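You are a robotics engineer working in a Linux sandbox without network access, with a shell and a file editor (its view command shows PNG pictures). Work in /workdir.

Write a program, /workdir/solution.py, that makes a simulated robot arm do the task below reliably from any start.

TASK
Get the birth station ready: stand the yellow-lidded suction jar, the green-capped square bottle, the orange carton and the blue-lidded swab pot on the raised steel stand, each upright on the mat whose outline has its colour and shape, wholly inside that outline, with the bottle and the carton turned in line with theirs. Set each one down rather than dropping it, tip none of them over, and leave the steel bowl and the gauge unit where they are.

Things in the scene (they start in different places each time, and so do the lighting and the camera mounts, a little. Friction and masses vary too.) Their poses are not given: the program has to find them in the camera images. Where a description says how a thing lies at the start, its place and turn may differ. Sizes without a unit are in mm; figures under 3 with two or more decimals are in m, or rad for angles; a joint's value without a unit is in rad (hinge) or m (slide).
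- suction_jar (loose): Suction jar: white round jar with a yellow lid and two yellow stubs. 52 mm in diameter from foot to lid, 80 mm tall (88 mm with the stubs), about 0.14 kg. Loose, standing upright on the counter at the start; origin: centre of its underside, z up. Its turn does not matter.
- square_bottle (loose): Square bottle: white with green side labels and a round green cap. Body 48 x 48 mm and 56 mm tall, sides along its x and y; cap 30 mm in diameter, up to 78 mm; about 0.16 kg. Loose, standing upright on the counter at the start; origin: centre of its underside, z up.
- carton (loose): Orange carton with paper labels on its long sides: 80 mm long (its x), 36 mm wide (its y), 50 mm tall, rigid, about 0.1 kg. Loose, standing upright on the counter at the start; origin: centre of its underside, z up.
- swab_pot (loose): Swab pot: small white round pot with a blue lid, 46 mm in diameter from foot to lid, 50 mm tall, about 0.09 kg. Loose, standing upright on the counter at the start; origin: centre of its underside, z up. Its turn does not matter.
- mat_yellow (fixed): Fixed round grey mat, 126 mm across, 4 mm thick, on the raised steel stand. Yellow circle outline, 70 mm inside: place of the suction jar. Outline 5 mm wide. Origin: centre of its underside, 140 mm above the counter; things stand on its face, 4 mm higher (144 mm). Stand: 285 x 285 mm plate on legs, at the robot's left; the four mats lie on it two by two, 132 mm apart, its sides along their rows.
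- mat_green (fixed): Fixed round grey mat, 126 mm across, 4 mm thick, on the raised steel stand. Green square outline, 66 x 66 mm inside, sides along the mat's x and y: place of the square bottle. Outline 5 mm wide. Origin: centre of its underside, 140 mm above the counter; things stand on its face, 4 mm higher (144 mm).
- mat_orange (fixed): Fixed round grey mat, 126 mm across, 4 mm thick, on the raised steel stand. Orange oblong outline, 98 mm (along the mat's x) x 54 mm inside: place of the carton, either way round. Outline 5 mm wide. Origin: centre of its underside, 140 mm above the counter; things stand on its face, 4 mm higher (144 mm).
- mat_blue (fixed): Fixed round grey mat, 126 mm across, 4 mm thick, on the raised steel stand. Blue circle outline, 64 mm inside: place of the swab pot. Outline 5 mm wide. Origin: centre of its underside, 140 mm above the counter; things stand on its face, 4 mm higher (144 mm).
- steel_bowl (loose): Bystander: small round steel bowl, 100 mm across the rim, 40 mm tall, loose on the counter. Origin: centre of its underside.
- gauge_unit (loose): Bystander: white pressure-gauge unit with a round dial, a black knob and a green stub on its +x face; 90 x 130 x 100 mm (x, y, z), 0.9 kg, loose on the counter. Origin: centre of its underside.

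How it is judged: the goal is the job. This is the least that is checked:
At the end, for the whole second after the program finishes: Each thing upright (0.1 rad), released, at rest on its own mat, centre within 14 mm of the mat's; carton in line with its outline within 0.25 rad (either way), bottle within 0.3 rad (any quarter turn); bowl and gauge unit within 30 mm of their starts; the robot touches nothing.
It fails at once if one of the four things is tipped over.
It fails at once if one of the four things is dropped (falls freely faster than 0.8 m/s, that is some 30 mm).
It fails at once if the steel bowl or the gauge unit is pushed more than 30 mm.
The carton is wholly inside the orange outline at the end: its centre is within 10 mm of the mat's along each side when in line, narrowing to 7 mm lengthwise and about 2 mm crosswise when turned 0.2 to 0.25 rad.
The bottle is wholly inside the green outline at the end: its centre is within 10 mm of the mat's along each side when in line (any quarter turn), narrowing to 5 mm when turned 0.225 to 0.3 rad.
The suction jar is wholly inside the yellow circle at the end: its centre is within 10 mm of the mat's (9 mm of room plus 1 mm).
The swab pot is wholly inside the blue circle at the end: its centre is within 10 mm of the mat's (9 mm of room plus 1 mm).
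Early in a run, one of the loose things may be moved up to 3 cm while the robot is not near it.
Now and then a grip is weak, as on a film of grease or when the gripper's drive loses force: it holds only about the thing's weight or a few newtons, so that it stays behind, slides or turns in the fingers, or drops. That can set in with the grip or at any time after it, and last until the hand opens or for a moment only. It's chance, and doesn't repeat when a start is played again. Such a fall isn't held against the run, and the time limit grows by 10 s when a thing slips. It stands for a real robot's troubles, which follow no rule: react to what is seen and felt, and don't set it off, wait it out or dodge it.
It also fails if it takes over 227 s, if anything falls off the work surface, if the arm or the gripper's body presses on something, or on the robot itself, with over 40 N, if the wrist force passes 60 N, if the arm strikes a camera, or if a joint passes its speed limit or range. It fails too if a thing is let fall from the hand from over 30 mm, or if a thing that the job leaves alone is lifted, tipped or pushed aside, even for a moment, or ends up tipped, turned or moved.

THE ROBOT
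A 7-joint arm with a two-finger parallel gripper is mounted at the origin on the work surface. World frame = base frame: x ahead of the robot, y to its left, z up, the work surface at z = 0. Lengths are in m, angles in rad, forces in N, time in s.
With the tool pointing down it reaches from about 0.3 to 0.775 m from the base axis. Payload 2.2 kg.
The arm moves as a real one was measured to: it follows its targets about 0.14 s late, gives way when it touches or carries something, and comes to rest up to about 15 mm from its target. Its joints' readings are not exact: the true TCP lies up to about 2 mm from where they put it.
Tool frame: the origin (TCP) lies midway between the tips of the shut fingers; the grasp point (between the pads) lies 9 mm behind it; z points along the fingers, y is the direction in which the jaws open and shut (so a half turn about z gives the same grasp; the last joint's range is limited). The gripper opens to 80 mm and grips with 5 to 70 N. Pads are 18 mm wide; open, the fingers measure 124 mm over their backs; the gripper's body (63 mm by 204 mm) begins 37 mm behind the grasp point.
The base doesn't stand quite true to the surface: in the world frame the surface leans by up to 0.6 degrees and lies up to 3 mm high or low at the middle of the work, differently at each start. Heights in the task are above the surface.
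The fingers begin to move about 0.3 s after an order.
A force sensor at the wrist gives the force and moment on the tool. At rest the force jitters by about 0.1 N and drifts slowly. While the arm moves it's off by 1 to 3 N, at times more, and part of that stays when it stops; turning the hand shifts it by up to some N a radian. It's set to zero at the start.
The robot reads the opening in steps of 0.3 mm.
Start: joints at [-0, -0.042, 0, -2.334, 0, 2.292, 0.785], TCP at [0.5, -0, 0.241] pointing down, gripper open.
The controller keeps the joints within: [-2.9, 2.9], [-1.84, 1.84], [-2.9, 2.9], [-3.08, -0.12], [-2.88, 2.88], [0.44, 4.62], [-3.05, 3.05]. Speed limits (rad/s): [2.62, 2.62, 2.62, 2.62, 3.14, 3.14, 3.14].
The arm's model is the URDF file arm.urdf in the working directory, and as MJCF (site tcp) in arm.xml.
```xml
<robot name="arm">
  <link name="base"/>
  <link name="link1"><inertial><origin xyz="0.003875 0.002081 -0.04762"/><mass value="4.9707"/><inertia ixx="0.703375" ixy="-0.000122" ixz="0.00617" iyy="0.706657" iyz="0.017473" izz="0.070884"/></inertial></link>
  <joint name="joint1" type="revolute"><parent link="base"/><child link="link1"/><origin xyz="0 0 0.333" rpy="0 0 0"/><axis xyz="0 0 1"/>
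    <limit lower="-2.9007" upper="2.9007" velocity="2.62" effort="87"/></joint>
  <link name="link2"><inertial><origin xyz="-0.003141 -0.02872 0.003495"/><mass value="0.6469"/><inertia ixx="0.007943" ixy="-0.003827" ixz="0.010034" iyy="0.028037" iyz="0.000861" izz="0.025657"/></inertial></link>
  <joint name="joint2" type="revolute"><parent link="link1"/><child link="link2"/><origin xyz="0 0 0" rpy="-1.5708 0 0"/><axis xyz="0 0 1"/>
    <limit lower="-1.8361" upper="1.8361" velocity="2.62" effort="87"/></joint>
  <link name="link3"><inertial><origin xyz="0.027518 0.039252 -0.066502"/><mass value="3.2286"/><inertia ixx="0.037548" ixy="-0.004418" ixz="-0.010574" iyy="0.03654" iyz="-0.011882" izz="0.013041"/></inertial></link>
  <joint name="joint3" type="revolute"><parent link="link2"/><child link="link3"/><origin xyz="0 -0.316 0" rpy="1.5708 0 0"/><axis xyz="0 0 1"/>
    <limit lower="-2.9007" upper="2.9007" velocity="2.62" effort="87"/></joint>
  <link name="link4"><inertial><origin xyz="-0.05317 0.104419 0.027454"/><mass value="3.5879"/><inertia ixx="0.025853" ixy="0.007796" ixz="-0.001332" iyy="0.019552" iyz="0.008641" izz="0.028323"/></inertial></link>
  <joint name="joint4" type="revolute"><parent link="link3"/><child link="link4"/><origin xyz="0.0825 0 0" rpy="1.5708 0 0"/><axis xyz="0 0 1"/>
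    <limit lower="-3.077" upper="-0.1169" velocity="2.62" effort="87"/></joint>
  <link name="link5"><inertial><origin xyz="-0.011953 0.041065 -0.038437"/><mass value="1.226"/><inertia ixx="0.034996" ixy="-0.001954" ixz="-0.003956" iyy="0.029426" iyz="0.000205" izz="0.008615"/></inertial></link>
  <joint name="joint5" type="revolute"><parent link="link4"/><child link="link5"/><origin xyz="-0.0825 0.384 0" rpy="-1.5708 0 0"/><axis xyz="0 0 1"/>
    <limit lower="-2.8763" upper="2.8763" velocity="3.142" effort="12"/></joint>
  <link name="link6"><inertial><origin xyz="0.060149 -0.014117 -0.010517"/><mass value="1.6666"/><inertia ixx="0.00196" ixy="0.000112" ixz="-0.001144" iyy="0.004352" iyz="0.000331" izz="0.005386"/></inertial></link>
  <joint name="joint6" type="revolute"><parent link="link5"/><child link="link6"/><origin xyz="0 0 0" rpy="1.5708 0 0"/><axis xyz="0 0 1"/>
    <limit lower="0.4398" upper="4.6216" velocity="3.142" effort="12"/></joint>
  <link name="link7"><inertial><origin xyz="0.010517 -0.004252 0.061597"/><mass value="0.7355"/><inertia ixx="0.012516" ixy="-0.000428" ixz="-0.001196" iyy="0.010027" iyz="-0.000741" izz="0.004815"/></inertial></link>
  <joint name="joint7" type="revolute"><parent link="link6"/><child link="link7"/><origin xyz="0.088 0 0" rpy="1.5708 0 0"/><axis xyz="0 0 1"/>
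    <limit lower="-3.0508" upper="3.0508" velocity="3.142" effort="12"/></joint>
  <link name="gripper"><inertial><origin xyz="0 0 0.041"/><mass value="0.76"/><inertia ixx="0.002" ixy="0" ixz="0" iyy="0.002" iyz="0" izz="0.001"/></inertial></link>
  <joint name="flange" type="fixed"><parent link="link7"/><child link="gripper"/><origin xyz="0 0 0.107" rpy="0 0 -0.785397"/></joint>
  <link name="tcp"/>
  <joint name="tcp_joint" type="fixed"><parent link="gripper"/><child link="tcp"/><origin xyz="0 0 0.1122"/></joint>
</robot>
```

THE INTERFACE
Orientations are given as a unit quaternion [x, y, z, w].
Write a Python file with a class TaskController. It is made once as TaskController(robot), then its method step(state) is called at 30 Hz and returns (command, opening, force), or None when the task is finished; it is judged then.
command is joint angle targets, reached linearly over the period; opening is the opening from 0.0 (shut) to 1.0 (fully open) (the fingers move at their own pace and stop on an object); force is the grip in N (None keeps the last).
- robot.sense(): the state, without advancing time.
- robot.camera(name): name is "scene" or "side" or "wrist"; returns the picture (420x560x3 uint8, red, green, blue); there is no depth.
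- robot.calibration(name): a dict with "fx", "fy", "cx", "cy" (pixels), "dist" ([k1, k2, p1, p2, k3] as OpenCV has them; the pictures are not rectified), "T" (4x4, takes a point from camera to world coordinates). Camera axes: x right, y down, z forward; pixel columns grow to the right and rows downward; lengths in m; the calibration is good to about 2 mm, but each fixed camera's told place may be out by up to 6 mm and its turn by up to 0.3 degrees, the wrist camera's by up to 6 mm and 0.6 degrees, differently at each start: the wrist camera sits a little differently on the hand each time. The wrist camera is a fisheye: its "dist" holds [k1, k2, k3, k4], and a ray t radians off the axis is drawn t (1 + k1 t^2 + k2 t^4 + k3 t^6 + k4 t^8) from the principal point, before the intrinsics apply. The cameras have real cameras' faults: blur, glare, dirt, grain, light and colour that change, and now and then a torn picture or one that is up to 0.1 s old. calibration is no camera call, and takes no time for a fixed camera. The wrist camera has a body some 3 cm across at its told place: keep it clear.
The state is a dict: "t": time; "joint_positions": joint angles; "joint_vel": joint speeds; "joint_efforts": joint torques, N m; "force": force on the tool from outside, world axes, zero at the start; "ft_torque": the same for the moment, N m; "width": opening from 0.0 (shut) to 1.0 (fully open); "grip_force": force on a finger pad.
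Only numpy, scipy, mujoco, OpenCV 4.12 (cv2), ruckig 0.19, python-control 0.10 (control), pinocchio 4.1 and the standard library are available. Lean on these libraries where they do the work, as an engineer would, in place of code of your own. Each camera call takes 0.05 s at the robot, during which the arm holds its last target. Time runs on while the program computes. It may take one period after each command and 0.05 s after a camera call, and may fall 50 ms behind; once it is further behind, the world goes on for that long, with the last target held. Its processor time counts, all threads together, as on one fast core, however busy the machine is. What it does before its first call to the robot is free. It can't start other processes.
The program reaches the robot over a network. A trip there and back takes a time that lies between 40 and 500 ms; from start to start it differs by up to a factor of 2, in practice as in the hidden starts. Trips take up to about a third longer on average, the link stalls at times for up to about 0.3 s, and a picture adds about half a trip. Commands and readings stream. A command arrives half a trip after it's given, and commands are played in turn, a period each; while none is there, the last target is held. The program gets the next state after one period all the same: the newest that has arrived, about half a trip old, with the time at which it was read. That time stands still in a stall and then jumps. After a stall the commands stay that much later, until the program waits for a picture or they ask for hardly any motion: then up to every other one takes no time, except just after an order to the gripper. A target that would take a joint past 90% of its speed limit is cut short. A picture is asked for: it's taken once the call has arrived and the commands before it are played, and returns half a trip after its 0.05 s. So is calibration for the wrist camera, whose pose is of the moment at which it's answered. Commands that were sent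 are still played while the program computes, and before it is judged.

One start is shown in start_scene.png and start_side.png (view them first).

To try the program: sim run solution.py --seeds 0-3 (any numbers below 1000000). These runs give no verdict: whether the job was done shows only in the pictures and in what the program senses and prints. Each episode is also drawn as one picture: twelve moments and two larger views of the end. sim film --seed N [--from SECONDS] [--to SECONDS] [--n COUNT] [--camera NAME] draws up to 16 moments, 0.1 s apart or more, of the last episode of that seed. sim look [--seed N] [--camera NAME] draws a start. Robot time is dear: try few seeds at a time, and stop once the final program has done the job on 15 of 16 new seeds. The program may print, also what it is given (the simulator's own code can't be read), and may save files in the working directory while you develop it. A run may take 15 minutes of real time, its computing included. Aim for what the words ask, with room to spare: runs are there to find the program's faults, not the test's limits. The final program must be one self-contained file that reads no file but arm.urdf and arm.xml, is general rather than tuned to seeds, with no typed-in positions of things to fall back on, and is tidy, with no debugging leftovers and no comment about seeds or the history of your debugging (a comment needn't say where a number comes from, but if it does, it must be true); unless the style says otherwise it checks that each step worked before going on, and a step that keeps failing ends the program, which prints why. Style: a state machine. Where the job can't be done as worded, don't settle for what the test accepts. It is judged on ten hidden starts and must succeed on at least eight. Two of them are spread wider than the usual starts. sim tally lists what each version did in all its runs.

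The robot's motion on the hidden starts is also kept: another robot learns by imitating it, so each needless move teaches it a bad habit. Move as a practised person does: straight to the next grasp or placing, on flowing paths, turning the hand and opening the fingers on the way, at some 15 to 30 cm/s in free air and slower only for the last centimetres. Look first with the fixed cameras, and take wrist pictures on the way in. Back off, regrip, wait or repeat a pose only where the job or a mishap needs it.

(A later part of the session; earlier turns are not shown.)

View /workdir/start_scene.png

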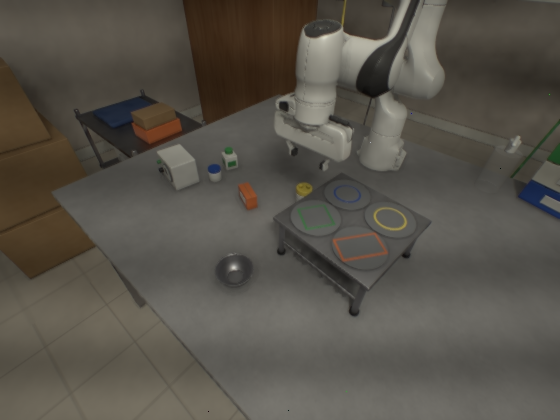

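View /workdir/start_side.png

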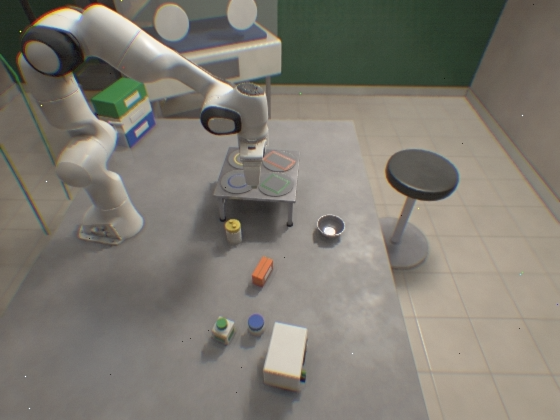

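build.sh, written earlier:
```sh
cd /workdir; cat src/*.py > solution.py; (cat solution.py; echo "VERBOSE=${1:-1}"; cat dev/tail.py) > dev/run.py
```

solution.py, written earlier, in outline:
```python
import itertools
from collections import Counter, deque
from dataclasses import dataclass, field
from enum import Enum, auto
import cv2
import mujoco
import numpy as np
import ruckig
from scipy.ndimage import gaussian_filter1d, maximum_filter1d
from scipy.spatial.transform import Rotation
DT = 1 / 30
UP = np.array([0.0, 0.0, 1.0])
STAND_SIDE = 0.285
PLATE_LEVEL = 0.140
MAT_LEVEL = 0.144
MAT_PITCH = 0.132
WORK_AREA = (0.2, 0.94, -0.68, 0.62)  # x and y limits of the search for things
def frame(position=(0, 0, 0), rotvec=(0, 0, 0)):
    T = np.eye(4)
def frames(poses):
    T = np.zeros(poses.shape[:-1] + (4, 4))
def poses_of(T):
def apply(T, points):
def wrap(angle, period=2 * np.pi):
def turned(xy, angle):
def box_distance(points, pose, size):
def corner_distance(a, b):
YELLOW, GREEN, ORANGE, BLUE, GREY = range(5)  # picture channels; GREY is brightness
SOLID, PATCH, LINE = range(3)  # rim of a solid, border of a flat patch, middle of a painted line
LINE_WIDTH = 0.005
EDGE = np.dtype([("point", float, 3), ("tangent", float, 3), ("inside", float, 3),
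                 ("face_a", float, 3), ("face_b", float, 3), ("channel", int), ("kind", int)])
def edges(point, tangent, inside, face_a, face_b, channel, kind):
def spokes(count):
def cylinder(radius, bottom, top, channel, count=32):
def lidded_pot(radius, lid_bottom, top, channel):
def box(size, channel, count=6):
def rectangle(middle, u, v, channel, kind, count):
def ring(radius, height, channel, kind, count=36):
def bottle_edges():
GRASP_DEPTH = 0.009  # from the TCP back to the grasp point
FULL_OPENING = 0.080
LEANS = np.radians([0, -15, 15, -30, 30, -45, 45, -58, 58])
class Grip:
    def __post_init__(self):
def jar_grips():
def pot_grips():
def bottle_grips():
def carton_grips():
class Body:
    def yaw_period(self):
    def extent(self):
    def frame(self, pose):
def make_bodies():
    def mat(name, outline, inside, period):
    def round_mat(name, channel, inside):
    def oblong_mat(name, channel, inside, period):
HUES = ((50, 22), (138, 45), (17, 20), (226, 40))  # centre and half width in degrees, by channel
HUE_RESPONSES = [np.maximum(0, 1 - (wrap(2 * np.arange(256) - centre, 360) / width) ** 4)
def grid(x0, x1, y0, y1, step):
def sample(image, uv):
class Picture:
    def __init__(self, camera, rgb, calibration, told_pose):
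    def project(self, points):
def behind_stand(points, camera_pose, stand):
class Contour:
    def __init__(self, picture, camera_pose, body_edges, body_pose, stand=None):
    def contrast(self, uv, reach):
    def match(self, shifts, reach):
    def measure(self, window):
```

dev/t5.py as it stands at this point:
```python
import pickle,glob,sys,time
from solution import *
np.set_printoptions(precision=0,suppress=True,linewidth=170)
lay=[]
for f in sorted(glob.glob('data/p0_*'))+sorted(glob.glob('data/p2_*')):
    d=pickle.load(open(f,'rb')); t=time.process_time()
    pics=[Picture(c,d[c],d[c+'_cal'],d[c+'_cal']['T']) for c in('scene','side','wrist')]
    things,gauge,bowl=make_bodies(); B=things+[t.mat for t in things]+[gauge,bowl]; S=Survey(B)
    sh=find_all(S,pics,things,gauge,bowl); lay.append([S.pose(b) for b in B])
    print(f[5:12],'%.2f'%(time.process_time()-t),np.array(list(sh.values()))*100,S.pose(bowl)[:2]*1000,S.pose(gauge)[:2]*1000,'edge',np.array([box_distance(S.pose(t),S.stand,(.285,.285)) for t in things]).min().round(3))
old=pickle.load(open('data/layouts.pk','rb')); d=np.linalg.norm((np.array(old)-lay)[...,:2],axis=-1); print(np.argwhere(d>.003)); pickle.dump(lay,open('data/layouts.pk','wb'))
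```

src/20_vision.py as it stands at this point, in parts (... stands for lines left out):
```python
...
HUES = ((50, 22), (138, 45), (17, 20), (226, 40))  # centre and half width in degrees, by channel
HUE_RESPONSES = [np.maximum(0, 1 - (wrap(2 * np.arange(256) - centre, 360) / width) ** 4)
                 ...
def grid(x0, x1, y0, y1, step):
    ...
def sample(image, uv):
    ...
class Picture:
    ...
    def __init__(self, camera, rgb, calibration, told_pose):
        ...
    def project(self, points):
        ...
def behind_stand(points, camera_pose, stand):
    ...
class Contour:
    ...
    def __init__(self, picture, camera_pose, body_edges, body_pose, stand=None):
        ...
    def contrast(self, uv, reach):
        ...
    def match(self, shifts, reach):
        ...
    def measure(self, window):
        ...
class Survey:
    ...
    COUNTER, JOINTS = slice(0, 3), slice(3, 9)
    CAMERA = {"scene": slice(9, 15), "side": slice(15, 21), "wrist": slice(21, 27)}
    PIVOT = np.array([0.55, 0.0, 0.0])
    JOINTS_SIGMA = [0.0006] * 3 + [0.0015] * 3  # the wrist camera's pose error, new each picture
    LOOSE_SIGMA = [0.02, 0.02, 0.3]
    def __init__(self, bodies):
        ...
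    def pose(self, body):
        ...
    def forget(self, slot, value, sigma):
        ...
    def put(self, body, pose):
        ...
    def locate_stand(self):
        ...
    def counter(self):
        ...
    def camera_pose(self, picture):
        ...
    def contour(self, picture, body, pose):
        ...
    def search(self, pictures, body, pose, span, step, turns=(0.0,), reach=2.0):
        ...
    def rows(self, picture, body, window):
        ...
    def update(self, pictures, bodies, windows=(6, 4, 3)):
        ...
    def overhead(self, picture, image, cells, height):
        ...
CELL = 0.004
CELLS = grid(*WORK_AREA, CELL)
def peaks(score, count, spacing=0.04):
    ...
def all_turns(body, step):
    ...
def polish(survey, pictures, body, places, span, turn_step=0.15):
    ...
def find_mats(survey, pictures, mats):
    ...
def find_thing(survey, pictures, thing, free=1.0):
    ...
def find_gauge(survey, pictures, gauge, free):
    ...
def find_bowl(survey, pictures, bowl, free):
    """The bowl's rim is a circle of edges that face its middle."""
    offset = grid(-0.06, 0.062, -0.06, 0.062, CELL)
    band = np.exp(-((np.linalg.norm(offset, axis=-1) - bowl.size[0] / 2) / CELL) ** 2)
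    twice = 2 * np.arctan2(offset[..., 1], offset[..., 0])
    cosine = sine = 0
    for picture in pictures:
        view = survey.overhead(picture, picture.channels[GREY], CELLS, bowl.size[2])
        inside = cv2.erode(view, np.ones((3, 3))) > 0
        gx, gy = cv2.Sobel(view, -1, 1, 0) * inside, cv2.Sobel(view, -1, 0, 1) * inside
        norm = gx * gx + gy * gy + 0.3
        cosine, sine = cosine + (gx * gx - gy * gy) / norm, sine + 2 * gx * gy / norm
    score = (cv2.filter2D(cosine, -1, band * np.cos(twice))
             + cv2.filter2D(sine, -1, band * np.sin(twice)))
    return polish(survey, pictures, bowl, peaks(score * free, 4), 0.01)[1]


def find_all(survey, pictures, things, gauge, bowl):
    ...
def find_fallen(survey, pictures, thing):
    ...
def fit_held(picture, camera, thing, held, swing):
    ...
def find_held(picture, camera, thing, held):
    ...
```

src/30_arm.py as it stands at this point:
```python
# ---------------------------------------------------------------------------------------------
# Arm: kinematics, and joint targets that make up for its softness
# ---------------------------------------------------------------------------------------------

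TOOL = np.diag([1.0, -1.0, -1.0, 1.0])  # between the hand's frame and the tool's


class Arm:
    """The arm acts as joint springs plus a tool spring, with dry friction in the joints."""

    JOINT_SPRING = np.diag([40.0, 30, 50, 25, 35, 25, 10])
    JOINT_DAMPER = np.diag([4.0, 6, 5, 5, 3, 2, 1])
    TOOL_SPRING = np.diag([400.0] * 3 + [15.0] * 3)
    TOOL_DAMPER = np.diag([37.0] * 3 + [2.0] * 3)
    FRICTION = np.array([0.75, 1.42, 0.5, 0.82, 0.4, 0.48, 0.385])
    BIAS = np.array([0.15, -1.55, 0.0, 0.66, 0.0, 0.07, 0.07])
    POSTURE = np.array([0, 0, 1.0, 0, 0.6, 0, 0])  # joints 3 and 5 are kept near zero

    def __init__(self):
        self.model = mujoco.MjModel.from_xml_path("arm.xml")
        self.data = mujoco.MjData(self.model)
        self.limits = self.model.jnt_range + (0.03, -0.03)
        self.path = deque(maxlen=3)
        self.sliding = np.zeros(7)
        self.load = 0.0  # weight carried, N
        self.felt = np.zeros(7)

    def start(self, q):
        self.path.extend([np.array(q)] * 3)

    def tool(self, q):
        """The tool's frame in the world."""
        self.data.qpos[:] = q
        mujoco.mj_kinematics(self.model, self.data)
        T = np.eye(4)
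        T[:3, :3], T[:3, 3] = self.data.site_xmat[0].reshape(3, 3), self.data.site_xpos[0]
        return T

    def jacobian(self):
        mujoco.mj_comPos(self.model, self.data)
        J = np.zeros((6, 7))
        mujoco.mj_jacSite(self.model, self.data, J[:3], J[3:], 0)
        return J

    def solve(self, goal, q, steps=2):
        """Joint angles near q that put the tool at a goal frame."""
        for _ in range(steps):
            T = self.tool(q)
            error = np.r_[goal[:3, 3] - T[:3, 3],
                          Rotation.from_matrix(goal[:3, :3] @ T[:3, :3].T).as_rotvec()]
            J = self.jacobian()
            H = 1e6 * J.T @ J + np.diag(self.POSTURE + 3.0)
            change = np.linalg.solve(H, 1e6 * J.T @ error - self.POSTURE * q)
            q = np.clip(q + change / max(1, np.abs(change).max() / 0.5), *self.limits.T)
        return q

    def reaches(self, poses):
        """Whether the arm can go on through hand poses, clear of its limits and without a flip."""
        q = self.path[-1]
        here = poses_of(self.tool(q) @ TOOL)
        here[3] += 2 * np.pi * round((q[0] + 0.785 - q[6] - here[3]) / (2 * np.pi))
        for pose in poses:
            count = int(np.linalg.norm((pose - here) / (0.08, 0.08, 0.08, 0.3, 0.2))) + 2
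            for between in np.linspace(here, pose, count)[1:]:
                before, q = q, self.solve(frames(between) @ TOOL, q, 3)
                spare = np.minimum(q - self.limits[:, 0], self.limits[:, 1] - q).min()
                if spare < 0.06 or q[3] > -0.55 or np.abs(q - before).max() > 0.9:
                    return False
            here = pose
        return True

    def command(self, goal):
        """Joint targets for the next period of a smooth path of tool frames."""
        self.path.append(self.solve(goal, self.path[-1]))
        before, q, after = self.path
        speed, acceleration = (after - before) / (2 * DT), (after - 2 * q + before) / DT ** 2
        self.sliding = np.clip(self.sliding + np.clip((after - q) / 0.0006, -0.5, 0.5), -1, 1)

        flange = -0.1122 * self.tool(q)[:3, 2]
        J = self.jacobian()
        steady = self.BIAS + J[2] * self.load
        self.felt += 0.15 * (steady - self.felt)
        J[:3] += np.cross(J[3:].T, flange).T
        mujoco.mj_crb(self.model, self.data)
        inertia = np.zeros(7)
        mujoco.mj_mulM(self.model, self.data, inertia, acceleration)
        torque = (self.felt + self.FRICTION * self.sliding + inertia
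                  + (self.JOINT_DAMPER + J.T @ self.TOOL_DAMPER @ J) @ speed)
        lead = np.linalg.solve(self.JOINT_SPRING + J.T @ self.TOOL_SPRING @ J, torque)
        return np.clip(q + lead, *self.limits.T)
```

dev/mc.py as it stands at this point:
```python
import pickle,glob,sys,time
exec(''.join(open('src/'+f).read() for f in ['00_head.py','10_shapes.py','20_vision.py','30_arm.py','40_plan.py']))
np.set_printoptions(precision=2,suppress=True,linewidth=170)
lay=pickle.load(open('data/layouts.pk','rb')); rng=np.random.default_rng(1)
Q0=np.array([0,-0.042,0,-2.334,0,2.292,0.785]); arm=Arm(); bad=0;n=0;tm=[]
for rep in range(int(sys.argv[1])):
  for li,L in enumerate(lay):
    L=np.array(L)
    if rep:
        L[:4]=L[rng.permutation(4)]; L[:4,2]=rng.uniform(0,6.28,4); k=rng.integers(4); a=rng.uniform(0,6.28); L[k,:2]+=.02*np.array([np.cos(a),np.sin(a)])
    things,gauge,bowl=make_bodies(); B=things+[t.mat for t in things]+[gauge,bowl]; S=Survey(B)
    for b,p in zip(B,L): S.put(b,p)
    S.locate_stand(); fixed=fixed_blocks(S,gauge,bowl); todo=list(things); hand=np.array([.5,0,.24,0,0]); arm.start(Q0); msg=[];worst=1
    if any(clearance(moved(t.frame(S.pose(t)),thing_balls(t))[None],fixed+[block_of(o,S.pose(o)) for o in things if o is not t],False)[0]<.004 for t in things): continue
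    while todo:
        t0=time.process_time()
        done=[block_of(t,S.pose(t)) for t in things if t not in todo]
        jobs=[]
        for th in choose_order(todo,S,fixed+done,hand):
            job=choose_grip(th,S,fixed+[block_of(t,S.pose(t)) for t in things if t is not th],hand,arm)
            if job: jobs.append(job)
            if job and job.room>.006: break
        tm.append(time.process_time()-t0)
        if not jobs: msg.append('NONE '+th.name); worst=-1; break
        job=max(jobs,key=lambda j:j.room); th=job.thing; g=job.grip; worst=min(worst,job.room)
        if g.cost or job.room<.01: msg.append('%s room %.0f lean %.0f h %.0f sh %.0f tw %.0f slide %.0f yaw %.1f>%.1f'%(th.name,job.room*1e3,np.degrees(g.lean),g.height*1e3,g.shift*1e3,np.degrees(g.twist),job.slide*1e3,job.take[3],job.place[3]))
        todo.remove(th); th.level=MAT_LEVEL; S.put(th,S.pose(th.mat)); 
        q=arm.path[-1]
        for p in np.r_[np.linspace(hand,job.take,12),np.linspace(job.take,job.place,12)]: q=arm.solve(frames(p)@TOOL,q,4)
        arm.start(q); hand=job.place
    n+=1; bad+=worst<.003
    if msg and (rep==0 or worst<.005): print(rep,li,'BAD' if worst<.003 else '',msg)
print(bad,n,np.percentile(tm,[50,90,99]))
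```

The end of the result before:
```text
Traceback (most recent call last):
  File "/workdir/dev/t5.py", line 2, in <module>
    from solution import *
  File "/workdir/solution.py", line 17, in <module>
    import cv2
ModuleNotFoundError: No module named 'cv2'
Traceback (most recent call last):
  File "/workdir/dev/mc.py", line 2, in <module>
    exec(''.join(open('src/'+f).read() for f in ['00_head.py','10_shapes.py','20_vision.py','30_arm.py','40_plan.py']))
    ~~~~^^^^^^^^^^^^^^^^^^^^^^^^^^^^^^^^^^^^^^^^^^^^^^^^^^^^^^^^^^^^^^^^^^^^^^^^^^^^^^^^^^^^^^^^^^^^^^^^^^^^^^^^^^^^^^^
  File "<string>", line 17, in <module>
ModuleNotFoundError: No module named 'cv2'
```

```bash
cd /workdir; sed -i 's/^from solution/sys.path.insert(0,".")\nfrom solution/' dev/t5.py; export OMP_NUM_THREADS=1; python dev/t5.py; python dev/mc.py 6 | tail -8
```

```text
p0_0_11 1.15 [ 96.  87. 100. 100. 100.  75. 100. 100. 100. 100.] [746. -50.] [ 589. -436.] edge 0.216
p0_1_11 1.33 [100.  92. 100.  92.  86.  86. 100. 100. 100. 100.] [750. -23.] [ 643. -503.] edge 0.178
p0_2_11 0.98 [ 98. 100. 100.  96.  86.  83. 100. 100. 100. 100.] [811. -58.] [ 550. -485.] edge 0.079
p0_3_11 1.06 [ 94.  92. 100.  94.  89.  96. 100. 100. 100. 100.] [760. -18.] [ 592. -454.] edge 0.119
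p0_4_17 0.98 [ 89.  82. 100.  92.  86.  83. 100.  69. 100. 100.] [776. -20.] [ 565. -470.] edge 0.292
p0_5_17 1.04 [ 94.  98. 100.  87.  92.  67. 100. 100. 100. 100.] [ 539. -633.] [ 583. -508.] edge 0.043
p0_6_17 1.04 [ 96.  83. 100.  98.  94.  83. 100. 100. 100. 100.] [805.  18.] [ 606. -453.] edge 0.071
p0_7_18 1.03 [ 91.  90. 100. 100.  97.  81. 100. 100. 100. 100.] [788. -25.] [ 589. -488.] edge 0.029
p2_s008 1.48 [ 96.  92. 100.  96.  83.  78. 100. 100. 100. 100.] [727. -30.] [ 531. -476.] edge 0.141
p2_s009 1.21 [ 94.  92.  92.  87.  86.  80. 100. 100. 100. 100.] [793. -23.] [ 678. -460.] edge 0.219
p2_s010 1.21 [ 96.  88. 100.  91. 100.  70. 100. 100. 100. 100.] [797.  10.] [ 594. -486.] edge 0.166
p2_s011 1.07 [ 90.  86.  97.  89.  86.  86. 100. 100. 100. 100.] [796. -43.] [ 581. -475.] edge 0.227
p2_s012 1.08 [ 94.  88. 100.  98. 100.  80. 100. 100. 100. 100.] [789. -59.] [ 589. -482.] edge 0.238
p2_s013 1.07 [ 96. 100. 100.  98.  89.  85. 100. 100. 100. 100.] [779.  -9.] [ 586. -479.] edge 0.036
p2_s014 1.04 [ 94.  85. 100.  92.  83.  81. 100. 100. 100. 100.] [726. -53.] [ 566. -493.] edge 0.12
p2_s015 1.00 [ 98.  82. 100.  94.  94.  83. 100. 100. 100. 100.] [750. -46.] [ 609. -441.] edge 0.224
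p2_s016 1.00 [ 98.  68. 100.  92.  97.  91. 100. 100. 100. 100.] [738. -20.] [ 556. -494.] edge 0.212
p2_s017 1.01 [ 92.  90. 100.  90.  89.  92. 100. 100. 100. 100.] [752. -17.] [ 557. -443.] edge 0.221
p2_s018 1.05 [ 94.  67. 100.  96.  94.  81. 100. 100. 100. 100.] [ 791. -102.] [ 592. -447.] edge 0.178
p2_s019 1.07 [100.  58.  97.  96. 100.  86. 100. 100. 100. 100.] [790. -33.] [ 606. -515.] edge 0.08
p2_s020 1.07 [ 96.  83. 100.  94.  89.  81. 100. 100. 100. 100.] [792. -16.] [ 577. -507.] edge 0.101
p2_s021 1.22 [ 96.  85. 100.  94.  81.  72. 100. 100. 100. 100.] [754. -95.] [ 661. -504.] edge 0.053
p2_s022 1.04 [ 98.  97. 100.  98.  94.  81. 100. 100. 100. 100.] [757. -64.] [ 626. -429.] edge 0.105
p2_s023 1.02 [ 92.  77. 100.  94.  72.  85. 100. 100. 100. 100.] [793. -67.] [ 594. -441.] edge 0.076
p2_s024 1.01 [ 96.  95. 100.  94.  94.  92. 100. 100. 100. 100.] [797. -48.] [ 654. -436.] edge 0.126
p2_s025 0.99 [ 94.  87. 100.  94.  86.  82. 100. 100. 100. 100.] [785. -86.] [ 629. -469.] edge 0.19
p2_s026 0.98 [ 96.  73. 100.  94.  97.  86. 100. 100. 100. 100.] [742. -70.] [ 575. -460.] edge 0.263
p2_s027 0.95 [ 94.  83. 100.  92.  83.  81. 100. 100. 100. 100.] [764. -24.] [ 587. -480.] edge 0.126
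p2_s028 0.94 [ 96.  75. 100.  94.  94.  85. 100. 100. 100. 100.] [799. -95.] [ 606. -462.] edge 0.189
p2_s029 0.94 [ 96.  95. 100.  96.  83.  86. 100. 100. 100. 100.] [773. -44.] [ 599. -524.] edge 0.136
p2_s030 0.95 [ 98.  68. 100.  98.  86.  83. 100. 100. 100. 100.] [731. -22.] [ 609. -472.] edge 0.246
p2_s031 0.96 [ 96.  78. 100.  94.  89.  80. 100. 100. 100. 100.] [792. -50.] [ 551. -480.] edge 0.173
p2_s032 0.93 [ 91.  83. 100.  91.  89.  90. 100. 100. 100. 100.] [782. -13.] [ 621. -490.] edge 0.272
p2_s033 0.96 [ 96.  83. 100.  93. 100.  70. 100. 100. 100. 100.] [788. -12.] [ 583. -431.] edge 0.03
p2_s034 0.96 [ 96.  88.  97.  96.  92.  79. 100. 100. 100. 100.] [762. -88.] [ 619. -497.] edge 0.199
p2_s035 0.98 [ 96.  62. 100.  98.  92.  69. 100. 100. 100. 100.] [743. -77.] [ 611. -469.] edge -0.018
[[ 5  9]
 [10  9]
 [35  1]]
0 33  ['suction jar room 22 lean 30 h 65 sh 0 tw 0 slide 110 yaw -1.6>-1.6']
0 34  ['carton room 17 lean 0 h 39 sh 22 tw 0 slide 0 yaw 1.2>0.7']
0 35  ['square bottle room 5 lean 58 h 73 sh 0 tw 0 slide 110 yaw -1.3>-1.1']
1 35 BAD ['carton room -14 lean 45 h 39 sh 15 tw 35 slide 110 yaw -2.0>-0.5']
2 7  ['carton room 4 lean -45 h 39 sh -15 tw -35 slide 110 yaw 1.9>-0.0']
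3 33 BAD ['carton room -12 lean 30 h 39 sh 0 tw -35 slide 110 yaw -0.9>0.3']
4 4 BAD ['carton room 14 lean -30 h 39 sh -22 tw 0 slide 0 yaw -0.2>-0.3', 'NONE suction jar']
3 216 [0.02 0.06 0.13]
```

```bash
cd /workdir; export OMP_NUM_THREADS=1; cat > dev/t6.py <<'E'
import pickle,glob,sys,time
sys.path.insert(0,'.')
import solution
from solution import *
np.set_printoptions(precision=3,suppress=True,linewidth=170)
op=solution.polish
def pol(survey,pictures,body,places,span,turn_step=.15):
    if body.name=='steel bowl': print('   ',[(p.round(2).tolist(),round(float(op(survey,pictures,body,[p],span)[0]),2)) for p in places])
    return op(survey,pictures,body,places,span,turn_step)
solution.polish=pol
for f in sorted(glob.glob('data/p0_*'))+sorted(glob.glob('data/p2_*')):
    d=pickle.load(open(f,'rb')); t=time.process_time()
    pics=[Picture(c,d[c],d[c+'_cal'],d[c+'_cal']['T']) for c in('scene','side','wrist')]
    things,gauge,bowl=make_bodies(); B=things+[t.mat for t in things]+[gauge,bowl]; S=Survey(B)
    sh=find_all(S,pics,things,gauge,bowl)
arm=Arm(); arm.start([0,-0.042,0,-2.334,0,2.292,0.785])
for r in(.7,.72,.74,.76,.78): print(r,[arm.reaches([np.array([r,0,z,0,0])]) for z in(.03,.15,.25)],arm.solve(frames([r,0,.05,0,0])@TOOL,arm.path[-1],30))
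E
python dev/t6.py
```

```text
    [([0.75, -0.05], 1.45), ([0.57, -0.28], 0.89), ([0.72, -0.07], 1.07), ([0.74, -0.11], 1.06)]
    [([0.75, -0.02], 1.32), ([0.3, 0.15], 0.72), ([0.3, -0.19], 0.72), ([0.63, -0.37], 0.95)]
    [([0.81, -0.06], 1.38), ([0.79, -0.12], 1.02), ([0.49, -0.61], 1.1), ([0.58, -0.11], 0.9)]
    [([0.76, -0.02], 1.51), ([0.56, -0.6], 0.91), ([0.62, -0.12], 0.96), ([0.29, 0.13], 0.75)]
    [([0.77, -0.02], 1.23), ([0.61, -0.27], 1.05), ([0.5, -0.6], 0.96), ([0.32, -0.19], 0.71)]
    [([0.77, -0.02], 1.01), ([0.68, -0.6], 0.96), ([0.26, -0.32], 0.88), ([0.54, -0.64], 1.0)]
    [([0.8, 0.02], 1.24), ([0.57, -0.58], 0.99), ([0.28, -0.68], 0.84), ([0.55, -0.68], 0.92)]
    [([0.79, -0.02], 1.56), ([0.76, -0.06], 1.06), ([0.29, -0.2], 0.73), ([0.22, -0.31], 0.67)]
    [([0.73, -0.03], 1.33), ([0.27, 0.58], 0.77), ([0.56, -0.28], 0.79), ([0.62, -0.58], 0.73)]
    [([0.79, -0.02], 1.3), ([0.58, -0.08], 1.01), ([0.8, -0.08], 0.89), ([0.31, 0.13], 0.58)]
    [([0.8, 0.01], 1.15), ([0.84, 0.01], 0.84), ([0.55, -0.62], 1.1), ([0.59, -0.62], 1.07)]
    [([0.8, -0.04], 1.2), ([0.48, -0.42], 1.08), ([0.59, -0.3], 1.11), ([0.46, -0.31], 0.8)]
    [([0.79, -0.06], 1.19), ([0.26, -0.31], 0.81), ([0.8, -0.0], 0.87), ([0.31, -0.21], 0.72)]
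    [([0.78, -0.01], 1.41), ([0.41, -0.22], 0.93), ([0.55, -0.58], 1.03), ([0.28, -0.23], 0.86)]
    [([0.73, -0.05], 1.66), ([0.7, -0.08], 1.37), ([0.32, 0.59], 1.01), ([0.6, -0.2], 1.04)]
    [([0.75, -0.05], 1.51), ([0.32, 0.59], 0.93), ([0.6, -0.25], 0.99), ([0.25, -0.29], 0.78)]
    [([0.74, -0.02], 1.52), ([0.51, -0.61], 0.96), ([0.29, 0.6], 0.94), ([0.38, 0.2], 0.5)]
    [([0.75, -0.02], 1.53), ([0.31, -0.21], 0.83), ([0.58, -0.17], 1.1), ([0.26, -0.31], 0.79)]
    [([0.79, -0.1], 1.1), ([0.55, -0.54], 0.88), ([0.32, 0.2], 0.53), ([0.69, -0.52], 0.76)]
    [([0.79, -0.04], 1.38), ([0.4, -0.26], 0.92), ([0.32, 0.6], 0.96), ([0.4, -0.68], 1.03)]
    [([0.79, -0.02], 1.27), ([0.58, -0.21], 1.03), ([0.26, -0.31], 0.83), ([0.32, 0.59], 1.03)]
    [([0.75, -0.1], 1.65), ([0.58, -0.62], 0.99), ([0.32, -0.21], 0.79), ([0.2, -0.31], 0.72)]
    [([0.76, -0.06], 1.44), ([0.73, -0.12], 1.04), ([0.52, -0.37], 1.09), ([0.27, -0.29], 0.84)]
    [([0.79, -0.07], 1.37), ([0.32, 0.57], 0.87), ([0.79, -0.03], 0.96), ([0.52, -0.16], 0.97)]
    [([0.8, -0.06], 1.26), ([0.79, -0.12], 0.93), ([0.33, -0.18], 0.67), ([0.54, -0.38], 0.98)]
    [([0.78, -0.09], 1.52), ([0.78, -0.05], 1.02), ([0.62, -0.37], 1.04), ([0.24, -0.29], 0.81)]
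    [([0.74, -0.07], 1.13), ([0.45, 0.18], 0.92), ([0.55, -0.56], 0.93), ([0.56, -0.6], 0.9)]
    [([0.76, -0.02], 1.43), ([0.26, -0.31], 0.87), ([0.48, -0.43], 0.89), ([0.73, -0.05], 1.22)]
    [([0.8, -0.1], 1.26), ([0.34, 0.59], 0.88), ([0.79, -0.06], 0.9), ([0.26, -0.31], 0.81)]
    [([0.77, -0.05], 1.19), ([0.3, -0.22], 0.76), ([0.56, -0.61], 0.95), ([0.52, -0.27], 0.94)]
    [([0.73, -0.02], 1.53), ([0.65, -0.19], 1.02), ([0.58, -0.06], 0.95), ([0.3, -0.2], 0.67)]
    [([0.79, -0.05], 1.22), ([0.3, -0.23], 0.7), ([0.64, -0.54], 0.96), ([0.32, 0.58], 0.83)]
    [([0.78, -0.01], 1.43), ([0.78, -0.06], 1.02), ([0.22, -0.32], 0.71), ([0.5, 0.13], 0.96)]
    [([0.79, -0.02], 1.19), ([0.83, -0.0], 0.92), ([0.58, -0.33], 1.07), ([0.33, -0.2], 0.73)]
    [([0.76, -0.09], 1.58), ([0.49, -0.17], 1.05), ([0.77, -0.05], 1.0), ([0.62, -0.4], 1.07)]
    [([0.74, -0.08], 1.37), ([0.65, -0.68], 0.85), ([0.56, -0.68], 0.89), ([0.58, -0.6], 0.98)]
0.7 [True, True, True] [ 0.     0.816 -0.    -1.561 -0.     2.377  0.785]
0.72 [True, True, True] [ 0.     0.876 -0.    -1.449 -0.     2.325  0.785]
0.74 [True, True, True] [ 0.     0.943 -0.    -1.323 -0.     2.266  0.785]
0.76 [True, True, True] [ 0.     1.022 -0.    -1.176 -0.     2.198  0.785]
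0.78 [True, True, True] [ 0.     1.12  -0.    -0.992 -0.     2.112  0.785]
```

```bash
cd /workdir; export OMP_NUM_THREADS=1; python - <<'E'
s=open('src/20_vision.py').read()
s=s.replace("peaks(score * free, 4), 0.01)","peaks(score * free, 1), 0.005)")
open('src/20_vision.py','w').write(s)
s=open('src/30_arm.py').read()
s=s.replace('''                spare = np.minimum(q - self.limits[:, 0], self.limits[:, 1] - q).min()
                if spare < 0.06 or q[3] > -0.55 or np.abs(q - before).max() > 0.9:
                    return False
            here = pose
''','''                spare = np.minimum(q - self.limits[:, 0], self.limits[:, 1] - q).min()
                if spare < 0.01 or q[3] > -0.55 or np.abs(q - before).max() > 0.9:
                    return False
            if spare < 0.12:
                return False
            here = pose
''')
open('src/30_arm.py','w').write(s)
s=open('dev/mc.py').read()
s=s.replace("msg.append('NONE '+th.name);","msg.append('NONE '+th.name+str((hand,arm.path[-1],S.pose(th),S.pose(th.mat))));")
open('dev/mc.py','w').write(s)
E
sh dev/build.sh; python dev/t5.py | tail -2; python dev/mc.py 6 | tail -5;  sim run dev/run.py --seeds 4-7
```

```text
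p2_s035 1.01 [ 96.  62. 100.  98.  92.  69. 100. 100. 100. 100.] [743. -77.] [ 611. -469.] edge -0.018
[[5 9]]
0 35  ['square bottle room 5 lean 58 h 73 sh 0 tw 0 slide 110 yaw -1.3>-1.1']
1 35 BAD ['carton room -14 lean 45 h 39 sh 15 tw 35 slide 110 yaw -2.0>-0.5']
2 7  ['carton room 4 lean -45 h 39 sh -15 tw -35 slide 110 yaw 1.9>-0.0']
3 33 BAD ['carton room -12 lean 30 h 39 sh 0 tw -35 slide 110 yaw -0.9>0.3']
2 216 [0.03 0.07 0.13]
seed 4: ran (54.09 s, 0.78 s of it while the program computed)
  peaks (forces smoothed over 0.04 s; joint_speed as a share of its limit): {'wrist_N': 4.42, 'joint_speed': 0.3}
  printed:
      2.4 SURVEY  >APPROACH 
      4.5 APPROACH>GRIP     swab pot      room  18 err [ 1.2 -0.2  1.4  0.6 -6.2] w 71.9 gf 0 F [0.1 0.  0.2]
      6.4 GRIP    >CARRY    swab pot      room  18 err [ 1.2 -0.3  1.5  0.7 -6.1] w 44.9 gf 40 F [-0.1  0.1  0.3]
     10.1 CARRY   >SET_DOWN swab pot      room  18 err [-0.2 -1.4 -0.6 -1.  -4. ] w 44.9 gf 40 F [ 0.3 -0.  -1. ] held [-0.3  0.1 -1.7] [0. 0. 0.]
     11.6 SET_DOWN>RELEASE  swab pot      room  18 err [ 0.2 -0.9  2.3 -1.1 -5.2] w 44.9 gf 40 F [-0.4 -0.   0.6]
     12.5 RELEASE >APPROACH swab pot      room  18 err [-0.1 -1.2  1.  -1.1 -5. ] w 68.8 gf 0 F [0.2 0.1 0.1] | [ 1.  -0.3  0. ]
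     16.8 APPROACH>GRIP     carton        room  23 err [ 0.2  0.3  0.1  1.  -4.3] w 61.9 gf 0 F [-0.1  2.3  0.3]
     18.6 GRIP    >CARRY    carton        room  23 err [ 0.3  0.1  0.4  0.9 -4. ] w 35.5 gf 40 F [0.  1.9 0.1]
     22.9 CARRY   >SET_DOWN carton        room  23 err [-0.4 -1.6  0.5 -0.8 -6.7] w 35.8 gf 19 F [-0.2  0.5 -1.1] held [-0.8 -0.4 -1.5] [-0.  -0.  14.5]
     25.6 SET_DOWN>RELEASE  carton        room  23 err [ 0.2 -1.   7.3 -0.4 -7.8] w 35.8 gf 19 F [-0.3  0.2  1.8]
     26.6 RELEASE >APPROACH carton        room  23 err [-0.  -1.7  1.4 -0.5 -5. ] w 61.6 gf 0 F [-0.1  0.7  0.1] | [ 1.  -0.5  0.6]
     30.3 APPROACH>GRIP     suction jar   room  46 err [-0.  -0.1  0.4  0.1 -5.2] w 77.9 gf 0 F [-0.1  1.1 -0.1]
     32.3 GRIP    >CARRY    suction jar   room  46 err [ 0.3 -0.3  0.7  0.4 -5.1] w 51.2 gf 40 F [-0.4  0.5  0.1]
     35.6 CARRY   >SET_DOWN suction jar   room  46 err [-0.8 -1.  -0.7 -0.3 -3.9] w 51.2 gf 40 F [-0.2  0.4 -1.9] held [-1.2  0.1 -3. ] [ 0. -0.  0.]
     38.2 SET_DOWN>RELEASE  suction jar   room  46 err [-0.1 -0.6  7.6 -0.5 -6. ] w 51.2 gf 40 F [-1.  -0.1  2.7]
     39.2 RELEASE >APPROACH suction jar   room  46 err [-0.7 -1.   0.7 -0.5 -5.3] w 76.3 gf 0 F [-0.3  1.  -0.1] | [2.4 0.3 0. ]
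     42.7 APPROACH>GRIP     square bottle room  34 err [-0.3 -0.1 -0.3  0.4 -5.2] w 74.1 gf 0 F [-0.1  1.2  0.2]
     44.6 GRIP    >CARRY    square bottle room  34 err [-0.2  0.   0.2  0.8 -5.3] w 47.4 gf 40 F [-0.2  1.4  0.1]
     48.3 CARRY   >SET_DOWN square bottle room  34 err [-1.3 -0.8  0.2  0.1 -7.1] w 47.4 gf 40 F [-0.2  0.2 -2.4] held [-0.3 -0.1 -2. ] [-0.   0.  -6.7]
     49.6 SET_DOWN>RELEASE  square bottle room  34 err [-0.6 -0.9  1.9 -0.4 -7.4] w 47.4 gf 40 F [ 0.1  0.2 -0.3]
     50.5 RELEASE >INSPECT  square bottle room  34 err [-0.5 -0.7  1.6 -0.4 -9.1] w 72.5 gf 0 F [ 0.3  0.4 -0.1] | [  0.6  -0.1 -16.7]
     52.5 INSPECT >DONE     square bottle room  34 err [-1.2 -0.9  0.7 -0.1 -9.7] w 74.1 gf 0 F [ 0.1  0.3 -0.2] | [1.3 0.2 0. ] | [ 0.2 -0.4 -3.4] | [ 0.9 -0.7 -2.2] | [ 0.1 -0.7  0. ]
       cal [ 0.3 -2.2  9.5] [-1.8  1.5 -3.6  4.4  3.4  2.1]
    Done: all four things stand inside their outlines.
    weak drive [19.1 25.5] 180 19.406302571296692
    data/r_12678.pkl
seed 5: ran (58.79 s, 0.84 s of it while the program computed)
  peaks (forces smoothed over 0.04 s; joint_speed as a share of its limit): {'wrist_N': 4.25, 'joint_speed': 0.47}
  printed:
      3.4 SURVEY  >APPROACH 
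      6.0 APPROACH>GRIP     suction jar   room  18 err [-0.  -0.   0.9 -0.6 -9.6] w 77.9 gf 0 F [ 2.2 -0.9  0.1]
      8.1 GRIP    >CARRY    suction jar   room  18 err [ 0.4 -0.9  1.  -0.1 -9.4] w 51.2 gf 40 F [ 1.9 -0.8  0.2]
     11.7 CARRY   >SET_DOWN suction jar   room  18 err [-0.3 -0.3 -0.2 -0.6 -7.8] w 51.2 gf 40 F [ 2.2 -1.  -0.7] held [-0.9 -0.3 -3.9] [0. 0. 0.]
     14.7 SET_DOWN>RELEASE  suction jar   room  18 err [ 0.1 -0.4  7.1 -0.2 -7.6] w 51.2 gf 40 F [ 1.6 -1.3  1.6]
     16.1 RELEASE >APPROACH suction jar   room  18 err [-0.4 -0.7 -0.7 -0.2 -7.3] w 77.9 gf 0 F [ 2.1 -1.   0.3] | [ 1.1 -1.8  0. ]
     20.4 APPROACH>GRIP     swab pot      room  18 err [ 0.4  0.4  0.4  1.  -8.7] w 71.9 gf 0 F [ 1.7 -0.4  0.2]
     22.4 GRIP    >CARRY    swab pot      room  18 err [ 0.5  0.   0.7  1.9 -8.9] w 44.9 gf 40 F [ 1.7 -0.2  0.1]
     26.5 CARRY   >SET_DOWN swab pot      room  18 err [-0.7 -0.9 -0.2 -0.7 -8.2] w 44.9 gf 40 F [ 1.9 -0.4 -1.1] held [ 0.1 -0.2 -2.1] [0. 0. 0.]
     28.0 SET_DOWN>RELEASE  swab pot      room  18 err [ 0.  -0.6  2.3 -0.3 -8.3] w 44.9 gf 40 F [ 1.3 -0.6  0.8]
     29.3 RELEASE >APPROACH swab pot      room  18 err [-0.2 -0.7  0.6 -0.3 -8.2] w 71.9 gf 0 F [ 1.5 -0.3  0.2] | [ 1.  -0.9  0. ]
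     33.1 APPROACH>GRIP     square bottle room  30 err [1.  0.1 1.6 0.8 2.6] w 74.1 gf 0 F [-0.8 -0.9 -0.1]
     35.5 GRIP    >CARRY    square bottle room  30 err [ 1.4 -0.3  1.5  1.4  3.7] w 47.4 gf 40 F [-1.1 -0.7  0.8]
     39.0 CARRY   >SET_DOWN square bottle room  30 err [ 0.  -0.2 -1.3 -0.3  5.5] w 47.4 gf 40 F [-1.3 -1.9 -2.1] held [-2.1  0.3 -4.3] [0.  0.  5.9]
     40.7 SET_DOWN>RELEASE  square bottle room  30 err [ 0.4 -0.2  1.9 -0.1  5. ] w 47.4 gf 40 F [-1.6 -1.9 -0.4]
     42.0 RELEASE >APPROACH square bottle room  30 err [ 0.3 -0.2  0.3 -0.1  5.7] w 73.8 gf 0 F [-1.2 -1.7  0.1] | [  0.4   1.3 -27.6]
     45.6 APPROACH>GRIP     carton        room  23 err [ 0.3 -0.   0.2  0.7 13.4] w 61.9 gf 0 F [-1.  -2.6 -0.1]
     47.7 GRIP    >CARRY    carton        room  23 err [ 0.3 -0.4  0.5  0.9 13.8] w 35.5 gf 40 F [-1.2 -2.3  0.3]
     51.7 CARRY   >SET_DOWN carton        room  23 err [ 0.  -0.1  0.9 -0.9  1.6] w 35.5 gf 40 F [-0.5 -0.6 -0.7] held [ 0.2 -0.5 -2.1] [-0.  -0.  12.4]
     53.2 SET_DOWN>RELEASE  carton        room  23 err [ 0.3 -0.1  2.4  0.1  1. ] w 35.5 gf 40 F [-1.  -0.8  1.4]
     54.5 RELEASE >INSPECT  carton        room  23 err [ 0.  -0.2  1.   0.   1.7] w 61.9 gf 0 F [-0.8 -0.5  0.6] | [ 0.7 -0.2 26.5]
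     57.2 INSPECT >DONE     carton        room  23 err [-0.6 -0.   0.2  0.   1.3] w 61.9 gf 0 F [-0.6 -0.7 -0.2] | [ 0.5 -1.2  0. ] | [  0.6   0.9 -16.8] | [ 0.7 -0.2  8.3] | [ 0.4 -0.6  0. ]
       cal [-0.5  9.2  2.3] [-3.1  3.9 -3.1 -0.2  2.6 -9.9]
    Done: all four things stand inside their outlines.
    data/r_12679.pkl
seed 6: ran (59.69 s, 0.83 s of it while the program computed)
  peaks (forces smoothed over 0.04 s; joint_speed as a share of its limit): {'wrist_N': 5.69, 'joint_speed': 0.53}
  printed:
      3.1 SURVEY  >APPROACH 
      5.7 APPROACH>GRIP     square bottle room  13 err [ 0.2 -0.7  0.1  2.3 -9.1] w 74.1 gf 0 F [ 1.2 -2.3  0. ] GRIP lean 0.52 h 0.050 sh 0.000 tw 0.00 slide 0.00
      7.9 GRIP    >CARRY    square bottle room  13 err [ 1.2  0.7  0.9 -8.6  1.4] w 47.4 gf 40 F [ 1.3 -2.3  0.1]
     11.3 CARRY   >SET_DOWN square bottle room  13 err [-0.   0.6  0.1 -6.5  4.9] w 47.4 gf 40 F [ 1.1 -1.8 -1.8] held [ 2.5  0.2 -1.6] [  5.9   0.  -10.1]
     14.2 SET_DOWN>RELEASE  square bottle room  13 err [ 0.3  0.8  8.  -6.8  4.2] w 47.4 gf 40 F [ 0.6 -1.9  1. ]
     15.4 RELEASE >APPROACH square bottle room  13 err [ 0.   0.3 -0.3 -8.6  4. ] w 74.1 gf 0 F [ 1.3 -1.5 -0.2] | [ 0.9  0.1 -6.5]
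     19.9 APPROACH>GRIP     suction jar   room  23 err [ 1.   1.8 -0.1 -3.5 -0. ] w 77.9 gf 0 F [ 1.6 -2.4  0.3]
     22.1 GRIP    >CARRY    suction jar   room  23 err [ 1.1  1.4  0.2 -4.  -1.5] w 51.2 gf 40 F [ 1.2 -2.3  0.5]
     25.9 CARRY   >SET_DOWN suction jar   room  23 err [-0.9  0.8 -0.7 -2.9  4. ] w 51.2 gf 40 F [ 1.6 -2.3 -1.7] held [ 1.1  0.2 -1.8] [ 0. -0.  0.]
     27.3 SET_DOWN>RELEASE  suction jar   room  23 err [-0.3  1.   1.7 -2.8  3.5] w 51.2 gf 40 F [ 1.4 -2.4 -0.3]
     28.4 RELEASE >APPROACH suction jar   room  23 err [-0.4  0.8  0.3 -3.1  3.1] w 77.6 gf 0 F [ 1.7 -2.3  0.3] | [ 1.  -0.3  0. ]
     32.6 APPROACH>GRIP     swab pot      room  18 err [ 0.8  0.9 -0.1 -3.3 -4. ] w 71.9 gf 0 F [ 1.3 -1.9  0.1]
     34.6 GRIP    >CARRY    swab pot      room  18 err [ 0.5  0.7  0.5 -2.7 -4.9] w 44.9 gf 40 F [ 1.6 -1.8  0.3]
     38.2 CARRY   >SET_DOWN swab pot      room  18 err [-0.9  0.7  0.6 -2.7 -0.1] w 44.9 gf 40 F [ 1.9 -2.  -1.1] held [ 0.9  0.1 -1.6] [0. 0. 0.]
     41.0 SET_DOWN>RELEASE  swab pot      room  18 err [-0.2  0.7  8.2 -3.4 -1. ] w 44.9 gf 40 F [ 0.2 -2.2  2.2]
     42.2 RELEASE >APPROACH swab pot      room  18 err [-0.8  0.5  0.3 -3.7 -0.1] w 71.9 gf 0 F [ 1.3 -1.9  0. ] | [ 2.1 -0.1  0. ]
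     46.0 APPROACH>GRIP     carton        room  23 err [ 0.9  1.2  0.6 -2.8 -5.1] w 61.9 gf 0 F [-2.8 -0.3  0.1]
     47.9 GRIP    >CARRY    carton        room  23 err [ 1.1  0.9  0.9 -2.9 -3.9] w 35.5 gf 40 F [-2.9 -0.2  0.5]
     51.6 CARRY   >SET_DOWN carton        room  23 err [-0.4  0.3  0.8 -3.6 -4.6] w 35.5 gf 40 F [-0.9  0.5 -0.7] held [-2.5 -1.1 -2.3] [-0.  -0.  24.8]
     54.5 SET_DOWN>RELEASE  carton        room  23 err [-0.1  0.1  8.2 -3.8 -5.5] w 35.5 gf 40 F [-1.7  0.3  2.3]
     55.7 RELEASE >INSPECT  carton        room  23 err [-1.  -0.3  0.1 -3.8 -5.5] w 61.9 gf 0 F [-0.8  0.3 -0. ] | [0.7 0.3 2.6]
     58.1 INSPECT >DONE     carton        room  23 err [-1.   0.7  0.3 -2.3 -6.2] w 61.9 gf 0 F [-1.   0.5 -0.3] | [0.2 0.3 0. ] | [-0.5  1.5 13.8] | [  0.4   0.7 -17.8] | [1.6 0.8 0. ]
       cal [1.3 2.3 8.5] [-3.5 -1.5  2.5  6.4  4.  -1.6]
    Done: all four things stand inside their outlines.
    data/r_12681.pkl
seed 7: ran (72.27 s, 2.06 s of it while the program computed)
  peaks (forces smoothed over 0.04 s; joint_speed as a share of its limit): {'wrist_N': 5.21, 'joint_speed': 0.37}
  printed:
      2.6 SURVEY  >APPROACH 
      5.2 APPROACH>GRIP     swab pot      room   6 err [  0.   -0.9   0.1   5.  -16.8] w 71.9 gf 0 F [-0.7 -2.4 -0.6] GRIP lean 0.52 h 0.032 sh 0.000 tw 0.00 slide 0.00
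      7.5 GRIP    >CARRY    swab pot      room   6 err [ 1.7  0.3  1.3 -7.9 -4. ] w 45.2 gf 40 F [-0.8 -2.6 -0.7]
     10.6 CARRY   >SET_DOWN swab pot      room   6 err [ 0.8  0.9  0.2 -6.8  1.2] w 45.2 gf 40 F [-0.7 -2.3 -1.5] held [ 0.2 -0.5 -3.9] [ 0.  70.6  0. ]
     12.3 SET_DOWN>RELEASE  swab pot      room   6 err [ 0.4  1.   3.4 -6.   0.8] w 45.2 gf 40 F [-1.  -2.9  0.5]
     13.4 RELEASE >APPROACH swab pot      room   6 err [ 0.1  0.6  0.5 -7.3  0.4] w 71.3 gf 0 F [-0.9 -2.8 -0.8] | [ 0.7 -6.2  0. ]
     17.1 APPROACH>GRIP     square bottle room  38 err [ 1.3  1.5  0.8 -3.8 -3.1] w 74.1 gf 0 F [ 0.2 -1.4 -0. ]
     19.1 GRIP    >CARRY    square bottle room  38 err [ 1.1  1.   0.4 -4.  -3.7] w 47.4 gf 40 F [ 0.1 -1.4 -0.1]
     23.2 CARRY   >SET_DOWN square bottle room  38 err [-1.  -0.   0.  -3.4  5.1] w 47.4 gf 40 F [ 0.1 -0.8 -1.6] held [-0.1 -0.1 -1.5] [0.  0.  6.1]
     24.6 SET_DOWN>RELEASE  square bottle room  38 err [-0.7 -0.   2.  -3.3  4.6] w 47.4 gf 40 F [-1.5 -1.   1.6]
     25.6 RELEASE >APPROACH square bottle room  38 err [-0.6  0.1  1.  -3.3  4.2] w 72.9 gf 0 F [ 0.  -0.8  0.7] | [  0.8   0.1 -20.2]
     29.0 APPROACH>GRIP     suction jar   room  24 err [ 0.4  0.6  0.4 -3.3 -0.1] w 77.9 gf 0 F [-0.1 -0.5  0.1]
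     30.9 GRIP    >CARRY    suction jar   room  24 err [ 0.4  0.1  0.7 -3.  -0.5] w 51.2 gf 40 F [ 0.1 -0.7  0.2]
    33.3 s: the suction jar slipped out of the fingers
     33.3 CARRY   >SEARCH   suction jar   room  24 err [ 0.8  1.3  2.7 -1.7 -2.1] w 0.3 gf 0 F [ 0.3 -0.5 -0.1] held [-0.3  0.  -0.7] [0. 0. 0.]
     35.4 SEARCH  >APPROACH suction jar   room  24 err [-0.   1.3  2.3 -1.9 -0.5] w 77.9 gf 0 F [ 0.3 -0.7  0.1]
     38.0 APPROACH>GRIP     suction jar   room  24 err [ 0.9  0.5  0.4 -3.4 -0.2] w 77.9 gf 0 F [ 0.3 -0.5 -0. ]
     40.0 GRIP    >CARRY    suction jar   room  24 err [ 0.4  0.2  0.6 -3.1 -0.7] w 51.2 gf 40 F [ 0.  -0.8  0.2]
    42.4 s: the suction jar slipped out of the fingers
     42.4 CARRY   >SEARCH   suction jar   room  24 err [ 0.6  1.3  2.7 -2.4 -2.1] w 0.3 gf 0 F [ 0.1 -1.  -0.2] held [-0.3  0.  -0.6] [0. 0. 0.]
     44.4 SEARCH  >APPROACH suction jar   room  24 err [-0.1  1.3  2.1 -2.4 -0.3] w 77.9 gf 0 F [-0.1 -0.6 -0.1]
     47.0 APPROACH>GRIP     suction jar   room  24 err [ 0.6  0.5  0.3 -3.  -0.2] w 77.9 gf 0 F [-0.1 -0.8 -0.1]
     49.0 GRIP    >CARRY    suction jar   room  24 err [ 0.4  0.2  0.6 -2.9 -0.7] w 51.2 gf 40 F [ 0.1 -0.7  0.1]
     52.0 CARRY   >SET_DOWN suction jar   room  24 err [-1.   0.6  0.1 -2.8  3.2] w 51.2 gf 40 F [ 0.3 -0.7 -1.3] held [-0.4 -0.4 -1.8] [0. 0. 0.]
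     54.7 SET_DOWN>RELEASE  suction jar   room  24 err [-0.2  0.8  8.1 -3.5  1.2] w 51.2 gf 40 F [-1.  -1.   2.1]
     55.9 RELEASE >APPROACH suction jar   room  24 err [-0.7  0.4  0.3 -4.   3.6] w 77.6 gf 0 F [ 0.3 -1.  -0.2] | [2.6 1.9 0. ]
     59.5 APPROACH>GRIP     carton        room  23 err [ 0.3  0.5  0.  -2.1  3.5] w 61.9 gf 0 F [-0.3  0.1  0.2]
     61.4 GRIP    >CARRY    carton        room  23 err [ 0.2 -0.4  0.5 -2.4  4.2] w 35.5 gf 40 F [-0.5  0.1  0.2]
     65.3 CARRY   >SET_DOWN carton        room  23 err [-0.4  0.3 -1.1 -3.4  8. ] w 35.5 gf 40 F [ 0.3 -0.5 -1.1] held [-0.4 -0.1  0.1] [-0.  -0.   4.6]
     66.7 SET_DOWN>RELEASE  carton        room  23 err [-0.1  0.3  4.1 -3.3  5.9] w 35.5 gf 40 F [-0.5 -0.7  0.7]
     67.7 RELEASE >INSPECT  carton        room  23 err [-0.6  0.1 -0.4 -3.4  6.5] w 61.6 gf 0 F [ 0.  -0.3 -0.1] | [ -0.    0.9 -19.7]
     70.7 INSPECT >DONE     carton        room  23 err [-0.9  1.  -0.6 -1.9  6.5] w 61.9 gf 0 F [ 0.3 -0.4 -0.5] | [2.3 1.7 0. ] | [  0.4   0.2 -19.6] | [-0.1  0.3 -5.2] | [ 0.3 -0.8  0. ]
       cal [ 0.2  9.2 -2.1] [ 1.1 -0.5  0.2  8.8 -1.7  1.4]
    Done: all four things stand inside their outlines.
    weak drive [31.1 41.7] 92 0.0
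    data/r_12683.pkl
seed 4 drawn, picture: /workdir/pics/film_44_4.png
seed 5 drawn, picture: /workdir/pics/film_44_5.png
seed 6 drawn, picture: /workdir/pics/film_44_6.png
seed 7 drawn, picture: /workdir/pics/film_44_7.png
4 run
```

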